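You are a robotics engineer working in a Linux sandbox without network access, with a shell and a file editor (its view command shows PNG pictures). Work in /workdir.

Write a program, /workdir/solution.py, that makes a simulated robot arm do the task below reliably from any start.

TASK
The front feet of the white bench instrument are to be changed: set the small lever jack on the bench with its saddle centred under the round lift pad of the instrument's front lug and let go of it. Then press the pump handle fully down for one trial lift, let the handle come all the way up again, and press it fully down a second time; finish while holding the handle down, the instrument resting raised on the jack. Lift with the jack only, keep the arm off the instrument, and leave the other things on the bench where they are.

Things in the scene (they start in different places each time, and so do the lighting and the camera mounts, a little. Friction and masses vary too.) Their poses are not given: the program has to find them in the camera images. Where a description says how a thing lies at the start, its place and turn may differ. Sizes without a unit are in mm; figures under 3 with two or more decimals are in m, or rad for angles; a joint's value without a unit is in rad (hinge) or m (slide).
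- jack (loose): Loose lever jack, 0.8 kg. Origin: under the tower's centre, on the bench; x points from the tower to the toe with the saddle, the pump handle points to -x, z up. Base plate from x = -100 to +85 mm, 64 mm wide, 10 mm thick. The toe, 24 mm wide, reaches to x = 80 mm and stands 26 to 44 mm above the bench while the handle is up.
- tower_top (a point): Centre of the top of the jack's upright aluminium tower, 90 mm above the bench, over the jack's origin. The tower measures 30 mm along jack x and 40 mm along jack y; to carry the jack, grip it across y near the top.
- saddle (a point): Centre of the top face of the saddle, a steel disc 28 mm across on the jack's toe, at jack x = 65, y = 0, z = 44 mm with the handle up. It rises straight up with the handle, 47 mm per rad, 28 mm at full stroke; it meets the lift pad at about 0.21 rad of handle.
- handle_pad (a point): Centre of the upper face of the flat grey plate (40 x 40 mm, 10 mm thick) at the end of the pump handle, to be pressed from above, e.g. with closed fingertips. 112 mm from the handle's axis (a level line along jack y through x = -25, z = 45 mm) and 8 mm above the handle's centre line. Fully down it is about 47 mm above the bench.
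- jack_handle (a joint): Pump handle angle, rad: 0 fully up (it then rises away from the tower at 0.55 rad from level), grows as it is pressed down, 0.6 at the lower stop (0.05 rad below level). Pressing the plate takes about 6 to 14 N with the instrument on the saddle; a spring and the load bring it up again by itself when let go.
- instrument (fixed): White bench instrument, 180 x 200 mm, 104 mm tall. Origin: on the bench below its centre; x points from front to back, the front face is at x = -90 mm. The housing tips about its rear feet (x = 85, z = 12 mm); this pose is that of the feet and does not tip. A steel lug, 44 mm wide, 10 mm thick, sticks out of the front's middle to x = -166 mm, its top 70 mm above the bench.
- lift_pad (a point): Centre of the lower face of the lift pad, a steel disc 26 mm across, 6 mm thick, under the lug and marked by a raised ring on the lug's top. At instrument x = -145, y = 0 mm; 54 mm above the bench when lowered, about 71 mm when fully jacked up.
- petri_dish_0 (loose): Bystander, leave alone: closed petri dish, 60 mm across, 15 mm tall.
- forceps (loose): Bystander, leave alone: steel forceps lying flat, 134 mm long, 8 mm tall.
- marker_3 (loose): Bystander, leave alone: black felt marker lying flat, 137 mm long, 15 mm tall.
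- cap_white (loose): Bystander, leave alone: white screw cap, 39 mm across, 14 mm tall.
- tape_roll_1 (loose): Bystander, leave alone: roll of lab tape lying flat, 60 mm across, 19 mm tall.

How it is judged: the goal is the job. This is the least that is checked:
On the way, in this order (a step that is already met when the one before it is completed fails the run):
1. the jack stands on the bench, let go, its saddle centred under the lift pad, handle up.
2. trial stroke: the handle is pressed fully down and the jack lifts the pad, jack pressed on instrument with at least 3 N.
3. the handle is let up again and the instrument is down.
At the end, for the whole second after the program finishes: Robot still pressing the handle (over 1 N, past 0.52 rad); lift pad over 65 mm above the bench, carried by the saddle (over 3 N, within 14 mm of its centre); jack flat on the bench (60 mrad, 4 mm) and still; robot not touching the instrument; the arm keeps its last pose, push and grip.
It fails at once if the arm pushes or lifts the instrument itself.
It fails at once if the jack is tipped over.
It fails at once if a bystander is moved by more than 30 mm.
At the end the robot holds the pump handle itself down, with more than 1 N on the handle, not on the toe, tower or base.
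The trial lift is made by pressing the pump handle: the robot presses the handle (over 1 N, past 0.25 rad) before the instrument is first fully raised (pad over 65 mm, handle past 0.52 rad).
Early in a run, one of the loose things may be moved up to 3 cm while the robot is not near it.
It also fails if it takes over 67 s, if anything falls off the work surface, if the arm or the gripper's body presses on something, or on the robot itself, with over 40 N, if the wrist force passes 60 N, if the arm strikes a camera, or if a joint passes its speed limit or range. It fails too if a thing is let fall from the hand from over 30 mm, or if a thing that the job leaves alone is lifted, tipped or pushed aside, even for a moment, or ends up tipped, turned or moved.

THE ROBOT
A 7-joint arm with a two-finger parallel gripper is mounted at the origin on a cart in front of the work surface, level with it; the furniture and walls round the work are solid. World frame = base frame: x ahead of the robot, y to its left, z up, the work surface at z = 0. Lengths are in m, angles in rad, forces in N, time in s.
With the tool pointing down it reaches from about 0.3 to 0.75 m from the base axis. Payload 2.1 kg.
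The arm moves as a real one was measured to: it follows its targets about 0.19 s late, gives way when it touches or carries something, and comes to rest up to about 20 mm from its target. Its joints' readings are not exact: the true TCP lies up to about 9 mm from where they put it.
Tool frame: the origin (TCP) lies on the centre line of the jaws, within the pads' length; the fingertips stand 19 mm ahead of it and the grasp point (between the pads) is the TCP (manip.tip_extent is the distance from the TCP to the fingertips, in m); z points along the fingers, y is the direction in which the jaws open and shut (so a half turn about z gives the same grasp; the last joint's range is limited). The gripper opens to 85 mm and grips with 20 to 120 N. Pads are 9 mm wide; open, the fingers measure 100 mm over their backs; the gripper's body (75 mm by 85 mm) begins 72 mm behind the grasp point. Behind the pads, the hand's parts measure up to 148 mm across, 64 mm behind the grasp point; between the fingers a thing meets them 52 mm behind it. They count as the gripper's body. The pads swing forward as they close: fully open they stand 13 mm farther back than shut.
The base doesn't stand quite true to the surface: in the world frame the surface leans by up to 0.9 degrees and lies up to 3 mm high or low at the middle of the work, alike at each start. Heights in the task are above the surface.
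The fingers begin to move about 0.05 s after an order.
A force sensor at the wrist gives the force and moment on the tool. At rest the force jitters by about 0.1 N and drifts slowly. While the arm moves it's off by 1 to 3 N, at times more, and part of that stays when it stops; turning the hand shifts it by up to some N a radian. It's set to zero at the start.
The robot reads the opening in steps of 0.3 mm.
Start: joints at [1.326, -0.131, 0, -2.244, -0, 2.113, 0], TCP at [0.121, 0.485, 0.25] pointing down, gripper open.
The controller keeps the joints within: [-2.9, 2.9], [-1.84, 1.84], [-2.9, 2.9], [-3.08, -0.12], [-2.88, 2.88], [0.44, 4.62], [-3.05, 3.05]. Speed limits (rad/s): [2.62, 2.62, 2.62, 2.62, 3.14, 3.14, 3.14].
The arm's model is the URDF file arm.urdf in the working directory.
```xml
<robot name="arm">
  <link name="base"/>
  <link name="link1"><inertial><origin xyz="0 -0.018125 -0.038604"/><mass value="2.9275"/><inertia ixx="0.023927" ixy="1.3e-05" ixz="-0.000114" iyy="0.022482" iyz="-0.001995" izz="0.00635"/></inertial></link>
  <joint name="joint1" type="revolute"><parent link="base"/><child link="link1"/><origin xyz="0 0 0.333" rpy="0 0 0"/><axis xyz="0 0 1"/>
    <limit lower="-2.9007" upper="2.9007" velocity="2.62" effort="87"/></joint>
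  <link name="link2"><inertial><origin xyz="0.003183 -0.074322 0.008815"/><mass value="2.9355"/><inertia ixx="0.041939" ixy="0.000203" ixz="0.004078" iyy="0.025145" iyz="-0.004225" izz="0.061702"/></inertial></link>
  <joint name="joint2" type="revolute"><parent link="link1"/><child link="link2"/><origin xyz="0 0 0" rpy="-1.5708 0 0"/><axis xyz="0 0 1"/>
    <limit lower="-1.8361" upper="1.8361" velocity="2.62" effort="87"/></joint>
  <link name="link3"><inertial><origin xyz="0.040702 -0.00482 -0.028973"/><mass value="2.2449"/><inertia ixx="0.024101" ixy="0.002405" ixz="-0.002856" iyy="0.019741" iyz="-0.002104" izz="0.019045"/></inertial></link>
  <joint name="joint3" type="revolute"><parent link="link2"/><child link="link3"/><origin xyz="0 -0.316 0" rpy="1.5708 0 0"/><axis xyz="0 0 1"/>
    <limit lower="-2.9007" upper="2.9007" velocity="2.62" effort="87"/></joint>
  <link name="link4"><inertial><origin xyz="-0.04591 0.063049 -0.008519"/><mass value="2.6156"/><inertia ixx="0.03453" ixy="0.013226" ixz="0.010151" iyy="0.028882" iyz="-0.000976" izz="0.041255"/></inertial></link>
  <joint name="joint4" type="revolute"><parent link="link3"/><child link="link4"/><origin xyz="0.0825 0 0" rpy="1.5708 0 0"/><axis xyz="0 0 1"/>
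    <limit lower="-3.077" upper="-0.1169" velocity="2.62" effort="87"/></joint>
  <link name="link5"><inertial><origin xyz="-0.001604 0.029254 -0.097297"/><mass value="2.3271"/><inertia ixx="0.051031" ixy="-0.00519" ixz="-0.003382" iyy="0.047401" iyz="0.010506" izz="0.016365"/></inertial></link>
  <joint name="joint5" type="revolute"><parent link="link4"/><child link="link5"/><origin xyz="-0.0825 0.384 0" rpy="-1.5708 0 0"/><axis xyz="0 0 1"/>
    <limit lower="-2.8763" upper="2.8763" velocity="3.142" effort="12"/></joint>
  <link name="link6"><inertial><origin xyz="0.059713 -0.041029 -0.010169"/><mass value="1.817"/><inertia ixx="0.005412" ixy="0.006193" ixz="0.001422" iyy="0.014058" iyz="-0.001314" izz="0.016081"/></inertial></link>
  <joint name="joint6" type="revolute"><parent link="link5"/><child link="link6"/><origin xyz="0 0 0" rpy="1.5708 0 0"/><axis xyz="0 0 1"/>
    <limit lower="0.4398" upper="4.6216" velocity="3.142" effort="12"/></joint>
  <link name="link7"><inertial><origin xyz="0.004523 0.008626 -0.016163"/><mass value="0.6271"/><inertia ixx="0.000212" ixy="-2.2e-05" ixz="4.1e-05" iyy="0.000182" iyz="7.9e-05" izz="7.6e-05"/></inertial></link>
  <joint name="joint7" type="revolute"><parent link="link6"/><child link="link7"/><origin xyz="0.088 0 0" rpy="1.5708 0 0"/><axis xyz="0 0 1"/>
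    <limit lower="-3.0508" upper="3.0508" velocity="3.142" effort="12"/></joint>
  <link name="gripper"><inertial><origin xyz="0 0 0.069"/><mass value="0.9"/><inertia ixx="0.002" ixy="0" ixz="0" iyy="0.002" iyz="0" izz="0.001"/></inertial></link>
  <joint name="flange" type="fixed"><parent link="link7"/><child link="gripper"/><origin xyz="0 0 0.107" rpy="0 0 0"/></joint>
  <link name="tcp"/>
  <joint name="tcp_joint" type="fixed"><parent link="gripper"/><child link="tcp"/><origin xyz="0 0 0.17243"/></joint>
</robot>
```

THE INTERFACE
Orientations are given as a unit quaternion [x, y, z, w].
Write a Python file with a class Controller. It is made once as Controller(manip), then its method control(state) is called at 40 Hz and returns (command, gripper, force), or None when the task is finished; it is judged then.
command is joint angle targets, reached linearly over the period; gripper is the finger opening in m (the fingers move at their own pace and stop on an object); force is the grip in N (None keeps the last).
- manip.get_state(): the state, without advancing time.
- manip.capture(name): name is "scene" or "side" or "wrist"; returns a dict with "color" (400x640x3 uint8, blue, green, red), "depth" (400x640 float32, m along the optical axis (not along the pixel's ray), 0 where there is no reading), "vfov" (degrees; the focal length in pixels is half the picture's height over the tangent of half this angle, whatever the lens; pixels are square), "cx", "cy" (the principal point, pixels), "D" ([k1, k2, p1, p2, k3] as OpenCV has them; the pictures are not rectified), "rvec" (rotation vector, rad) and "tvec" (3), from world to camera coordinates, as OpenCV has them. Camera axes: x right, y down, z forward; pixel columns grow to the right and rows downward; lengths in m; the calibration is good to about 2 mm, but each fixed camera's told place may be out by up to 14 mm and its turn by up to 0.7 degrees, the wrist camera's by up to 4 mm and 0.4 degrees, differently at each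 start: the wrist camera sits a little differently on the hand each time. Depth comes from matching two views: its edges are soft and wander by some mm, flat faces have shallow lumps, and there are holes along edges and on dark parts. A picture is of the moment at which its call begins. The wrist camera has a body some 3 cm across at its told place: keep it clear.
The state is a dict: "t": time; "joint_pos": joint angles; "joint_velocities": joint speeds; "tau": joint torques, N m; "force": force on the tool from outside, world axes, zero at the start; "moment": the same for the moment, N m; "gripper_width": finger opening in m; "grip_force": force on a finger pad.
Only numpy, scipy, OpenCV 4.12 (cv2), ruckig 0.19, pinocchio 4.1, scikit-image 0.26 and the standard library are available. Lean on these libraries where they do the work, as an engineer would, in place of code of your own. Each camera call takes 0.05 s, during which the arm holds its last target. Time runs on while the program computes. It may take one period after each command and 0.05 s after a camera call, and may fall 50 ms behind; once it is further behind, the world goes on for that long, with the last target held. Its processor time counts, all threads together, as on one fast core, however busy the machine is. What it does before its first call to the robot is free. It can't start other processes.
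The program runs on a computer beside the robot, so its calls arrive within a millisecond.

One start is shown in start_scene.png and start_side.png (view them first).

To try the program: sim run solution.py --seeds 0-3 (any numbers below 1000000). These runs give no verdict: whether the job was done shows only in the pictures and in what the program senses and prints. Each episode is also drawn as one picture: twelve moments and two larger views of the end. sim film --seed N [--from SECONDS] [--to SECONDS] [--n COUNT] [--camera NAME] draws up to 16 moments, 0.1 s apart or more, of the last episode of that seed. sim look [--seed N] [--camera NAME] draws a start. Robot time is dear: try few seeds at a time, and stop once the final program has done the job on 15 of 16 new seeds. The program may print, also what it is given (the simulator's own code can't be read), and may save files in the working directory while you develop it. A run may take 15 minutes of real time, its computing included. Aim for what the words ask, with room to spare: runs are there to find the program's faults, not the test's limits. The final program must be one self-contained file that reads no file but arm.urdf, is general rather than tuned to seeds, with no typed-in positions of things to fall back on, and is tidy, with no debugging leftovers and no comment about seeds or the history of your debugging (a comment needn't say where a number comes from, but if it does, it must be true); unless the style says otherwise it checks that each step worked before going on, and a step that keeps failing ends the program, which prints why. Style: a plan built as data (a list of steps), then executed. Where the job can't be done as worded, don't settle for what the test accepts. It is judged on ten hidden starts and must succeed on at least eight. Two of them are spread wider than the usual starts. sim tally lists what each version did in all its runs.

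View /workdir/start_scene.png

View /workdir/start_side.png

```bash
cd /workdir; ls -la; sim --help; nproc; python3 -V
```

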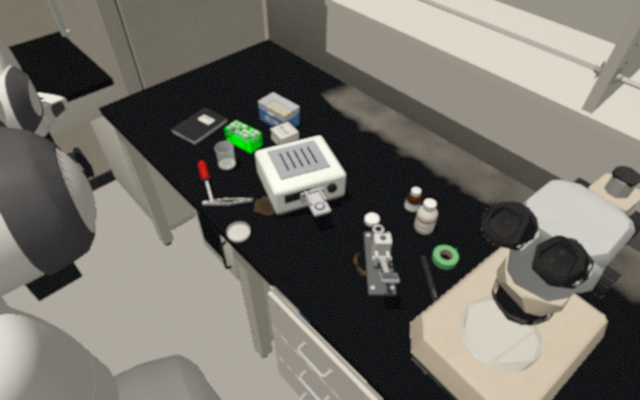

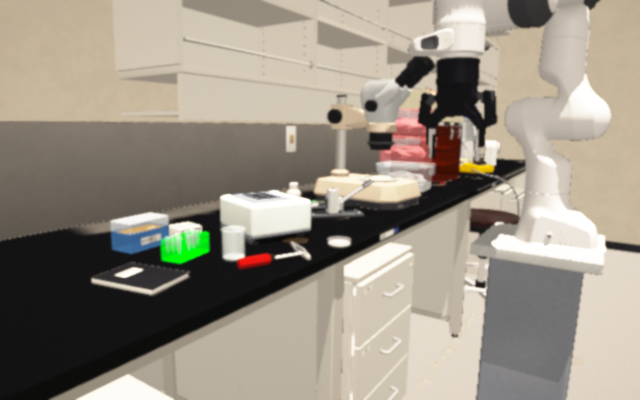

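```text
total 692
drwxr-xr-x  3 agent agent   4096 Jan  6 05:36 .
drwxr-xr-x 23 root  root    4096 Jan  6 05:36 ..
-rw-r--r--  1 agent agent   3549 Jan  1  1970 arm.urdf
drwxr-xr-x  2 agent agent   4096 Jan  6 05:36 pics
-rw-r--r--  1 agent agent 391809 Jan  1  1970 start_scene.png
-rw-r--r--  1 agent agent 297753 Jan  1  1970 start_side.png
usage: sim [-h] {run,look,film,tally} ...

positional arguments:
  {run,look,film,tally}

options:
  -h, --help            show this help message and exit
4
Python 3.13.15
```

```bash
cd /workdir; for c in run look film tally; do sim $c --help; done; ls pics; for s in 0 1 2 3 4 5; do sim look --seed $s --camera scene; done; sim look --seed 0 --camera wrist; ls pics
```

```text
usage: sim run [-h] [--seeds SEEDS] [--film] program

positional arguments:
  program

options:
  -h, --help     show this help message and exit
  --seeds SEEDS
  --film
usage: sim look [-h] [--seed SEED] [--camera CAMERA]

options:
  -h, --help       show this help message and exit
  --seed SEED
  --camera CAMERA
usage: sim film [-h] [--seed SEED] [--from START] [--to STOP] [--n N]
                [--camera CAMERA]

options:
  -h, --help       show this help message and exit
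  --seed SEED
  --from START
  --to STOP
  --n N
  --camera CAMERA
usage: sim tally [-h] [program]

positional arguments:
  program

options:
  -h, --help  show this help message and exit
picture: /workdir/pics/look_1.png
picture: /workdir/pics/look_2.png
picture: /workdir/pics/look_3.png
picture: /workdir/pics/look_4.png
picture: /workdir/pics/look_5.png
picture: /workdir/pics/look_6.png
picture: /workdir/pics/look_7.png
look_1.png
look_2.png
look_3.png
look_4.png
look_5.png
look_6.png
look_7.png
```

```bash
cd /workdir; python3 -c "
import cv2,numpy as np
ims=[cv2.imread(f'pics/look_{i}.png') for i in range(1,8)]
print([i.shape for i in ims])
cv2.imwrite('m.png',np.vstack([np.hstack(ims[i:i+2]) for i in (0,2,4)]))"
```

View /workdir/m.png

View /workdir/pics/look_7.png

```text
[(400, 640, 3), (400, 640, 3), (400, 640, 3), (400, 640, 3), (400, 640, 3), (400, 640, 3), (400, 640, 3)]
```

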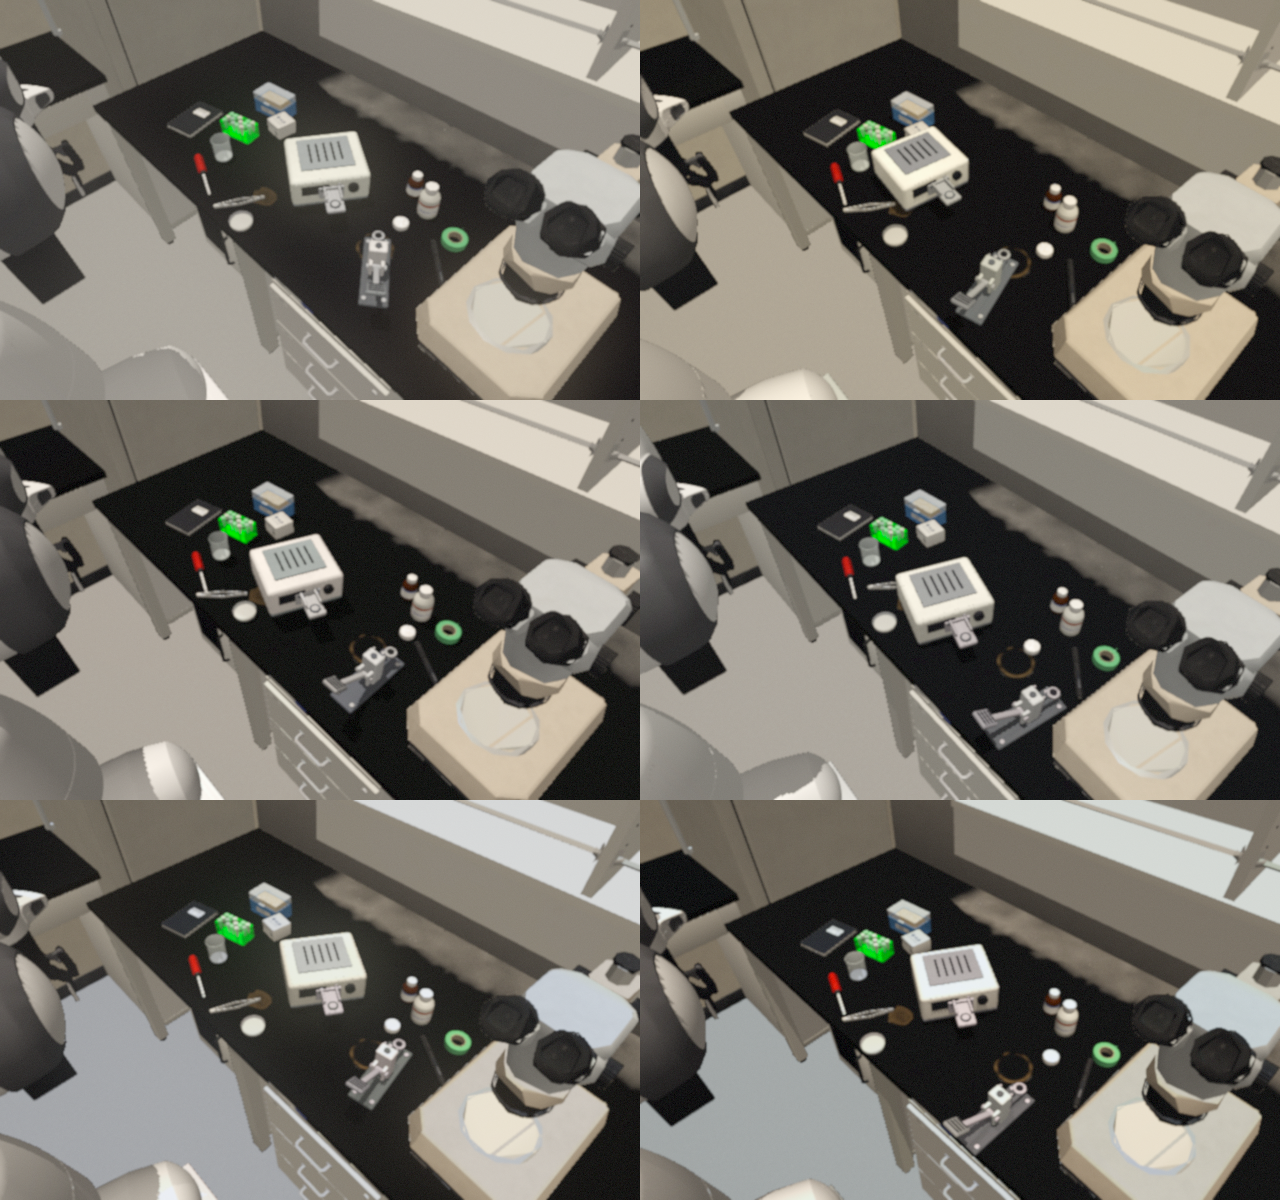

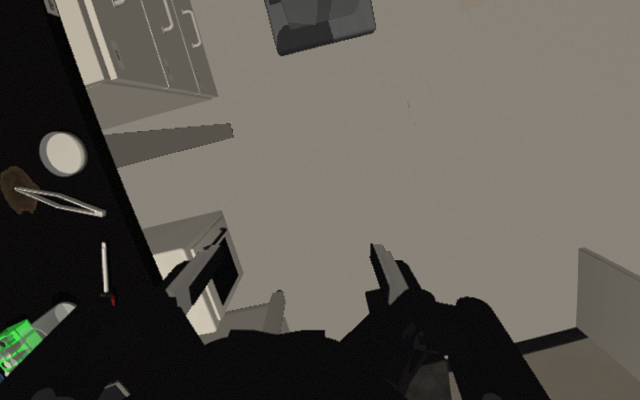

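```bash
cd /workdir; mkdir -p dev data; cat > dev/cap0.py <<'E'
import pickle,time,numpy as np
class Controller:
    def __init__(s,m):
        s.m=m
        d={n:m.capture(n) for n in ("scene","side","wrist")}
        d['state']=m.get_state()
        print(d['state'],m.tip_extent,[a for a in dir(m) if a[0]!='_'])
        for n in ("scene","side","wrist"): print({k:v for k,v in d[n].items() if k not in('color','depth')})
        pickle.dump(d,open(f'/workdir/data/s_{time.time():.3f}.pkl','wb'))
    def control(s,st): return None
E
sim run dev/cap0.py --seeds 0-3; ls data
```

```text
seed 0: ran (1.45 s)
  peaks (forces smoothed over 0.04 s; joint_speed as a share of its limit): {'wrist_N': 0.03, 'joint_speed': 0.0}
  printed:
    {'t': 0.15, 'joint_pos': array([ 1.32599620e+00, -1.28612232e-01,  5.71625081e-06, -2.24331283e+00,
           -3.39256714e-06,  2.11275993e+00,  7.68641275e-06]), 'joint_velocities': array([-0.00288251,  0.00060398,  0.00102784, -0.00053071,  0.00386781,
            0.00444589, -0.00122782]), 'tau': array([ -0.14194938, -26.4439386 ,  -0.29310996,  23.38886221,
             0.68510487,   2.43599948,  -0.07773429]), 'force': array([-0.02669165,  0.07326849, -0.06595843]), 'moment': array([ 0.00239977, -0.00730904, -0.00310067]), 'grip_force': 0.0, 'gripper_width': 0.085424} 0.019 ['PlanningError', 'capture', 'get_state', 'tip_extent']
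    {'vfov': 49.201912456495236, 'cx': 320.0906145674094, 'cy': 201.71091034998648, 'D': array([-0.0151684,  0.       ,  0.       ,  0.       ,  0.       ]), 'rvec': array([ 2.24646188, -0.93997124,  0.32397482]), 'tvec': array([-0.24375492,  0.48242823,  0.74403073])}
    {'vfov': 48.600307195465575, 'cx': 313.97823829122405, 'cy': 201.38035680440177, 'D': array([-0.05053346,  0.        ,  0.        ,  0.        ,  0.        ]), 'rvec': array([ 0.6184648 , -2.04500567,  1.7500222 ]), 'tvec': array([0.60428244, 0.0988986 , 1.21671458])}
    {'vfov': 68.24804397628165, 'cx': 321.82099692341086, 'cy': 193.9066201365852, 'D': array([-0.05505253,  0.        ,  0.        ,  0.        ,  0.        ]), 'rvec': array([-0.3769926 , -3.05817969, -0.41092173]), 'tvec': array([-0.01638864, -0.51555374,  0.27523865])}
seed 1: ran (1.45 s)
  peaks (forces smoothed over 0.04 s; joint_speed as a share of its limit): {'wrist_N': 0.03, 'joint_speed': 0.0}
  printed:
    {'t': 0.15, 'joint_pos': array([ 1.32599887e+00, -1.28611133e-01, -1.05473851e-06, -2.24331153e+00,
           -1.17718058e-05,  2.11274925e+00,  2.03159448e-07]), 'joint_velocities': array([-0.00064704, -0.00275552, -0.00225178,  0.00217553, -0.00232392,
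            0.00123871,  0.00228082]), 'tau': array([ -0.14153187, -26.44101137,  -0.28313479,  23.3786778 ,
             0.69109883,   2.43600619,  -0.07040897]), 'force': array([ 0.06326217, -0.02325104,  0.00798545]), 'moment': array([-0.00377269,  0.0064255 , -0.00926806]), 'grip_force': 0.0, 'gripper_width': 0.085424} 0.019 ['PlanningError', 'capture', 'get_state', 'tip_extent']
    {'vfov': 49.201912456495236, 'cx': 320.0906145674094, 'cy': 201.71091034998648, 'D': array([-0.0151684,  0.       ,  0.       ,  0.       ,  0.       ]), 'rvec': array([ 2.24910517, -0.9126794 ,  0.35259799]), 'tvec': array([-0.26370001,  0.50245097,  0.71207103])}
    {'vfov': 48.600307195465575, 'cx': 313.97823829122405, 'cy': 201.38035680440177, 'D': array([-0.05053346,  0.        ,  0.        ,  0.        ,  0.        ]), 'rvec': array([ 0.6124008 , -2.0780199 ,  1.75014994]), 'tvec': array([0.59428084, 0.10412561, 1.22962802])}
    {'vfov': 68.24804397628165, 'cx': 321.82099692341086, 'cy': 193.9066201365852, 'D': array([-0.05505253,  0.        ,  0.        ,  0.        ,  0.        ]), 'rvec': array([-0.3769926 , -3.05817969, -0.41092173]), 'tvec': array([-0.01638766, -0.51555349,  0.27523807])}
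seed 2: ran (1.45 s)
  peaks (forces smoothed over 0.04 s; joint_speed as a share of its limit): {'wrist_N': 0.03, 'joint_speed': 0.0}
  printed:
    {'t': 0.15, 'joint_pos': array([ 1.32600217e+00, -1.28603683e-01,  7.62097257e-07, -2.24331688e+00,
           -3.50118217e-06,  2.11275377e+00, -2.93293536e-06]), 'joint_velocities': array([ 1.88095396e-03, -1.36164312e-04,  2.42232605e-03, -3.16109591e-04,
           -1.86290995e-03, -1.06030087e-03,  8.65067882e-05]), 'tau': array([ -0.14699978, -26.44481021,  -0.29688445,  23.38205112,
             0.68991764,   2.43407408,  -0.06161545]), 'force': array([-0.08190595,  0.00250417,  0.0315126 ]), 'moment': array([ 0.00351261, -0.00263461,  0.00034468]), 'grip_force': 0.0, 'gripper_width': 0.085424} 0.019 ['PlanningError', 'capture', 'get_state', 'tip_extent']
    {'vfov': 49.201912456495236, 'cx': 320.0906145674094, 'cy': 201.71091034998648, 'D': array([-0.0151684,  0.       ,  0.       ,  0.       ,  0.       ]), 'rvec': array([ 2.26178768, -0.90888707,  0.34810041]), 'tvec': array([-0.25536655,  0.47579983,  0.74195072])}
    {'vfov': 48.600307195465575, 'cx': 313.97823829122405, 'cy': 201.38035680440177, 'D': array([-0.05053346,  0.        ,  0.        ,  0.        ,  0.        ]), 'rvec': array([ 0.60886833, -2.03865333,  1.73156069]), 'tvec': array([0.64326916, 0.1078332 , 1.20250101])}
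    {'vfov': 68.24804397628165, 'cx': 321.82099692341086, 'cy': 193.9066201365852, 'D': array([-0.05505253,  0.        ,  0.        ,  0.        ,  0.        ]), 'rvec': array([-0.3769926 , -3.05817969, -0.41092173]), 'tvec': array([-0.01638551, -0.51555281,  0.27523701])}
seed 3: ran (1.45 s)
  peaks (forces smoothed over 0.04 s; joint_speed as a share of its limit): {'wrist_N': 0.03, 'joint_speed': 0.0}
  printed:
    {'t': 0.15, 'joint_pos': array([ 1.32600011e+00, -1.28603863e-01,  2.33870069e-06, -2.24331581e+00,
            1.02233407e-06,  2.11274374e+00, -4.29778646e-06]), 'joint_velocities': array([ 0.00118592,  0.00015922,  0.00352048, -0.00159485, -0.00191825,
            0.00041063,  0.00066551]), 'tau': array([ -0.14984115, -26.4416606 ,  -0.28729304,  23.37845869,
             0.67878593,   2.4416173 ,  -0.07583215]), 'force': array([ 0.01369802, -0.06431199, -0.10485393]), 'moment': array([ 0.0188631 ,  0.01404312, -0.00585344]), 'grip_force': 0.0, 'gripper_width': 0.085424} 0.019 ['PlanningError', 'capture', 'get_state', 'tip_extent']
    {'vfov': 49.201912456495236, 'cx': 320.0906145674094, 'cy': 201.71091034998648, 'D': array([-0.0151684,  0.       ,  0.       ,  0.       ,  0.       ]), 'rvec': array([ 2.28257968, -0.84916571,  0.35784965]), 'tvec': array([-0.26986766,  0.48278047,  0.73419251])}
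    {'vfov': 48.600307195465575, 'cx': 313.97823829122405, 'cy': 201.38035680440177, 'D': array([-0.05053346,  0.        ,  0.        ,  0.        ,  0.        ]), 'rvec': array([ 0.68355906, -2.03823958,  1.76443648]), 'tvec': array([0.61890084, 0.14303483, 1.21538814])}
    {'vfov': 68.24804397628165, 'cx': 321.82099692341086, 'cy': 193.9066201365852, 'D': array([-0.05505253,  0.        ,  0.        ,  0.        ,  0.        ]), 'rvec': array([-0.3769926 , -3.05817969, -0.41092173]), 'tvec': array([-0.01638768, -0.51555324,  0.27523845])}
4 run
s_1799213822.642.pkl
s_1799213822.666.pkl
s_1799213822.683.pkl
s_1799213822.707.pkl
```

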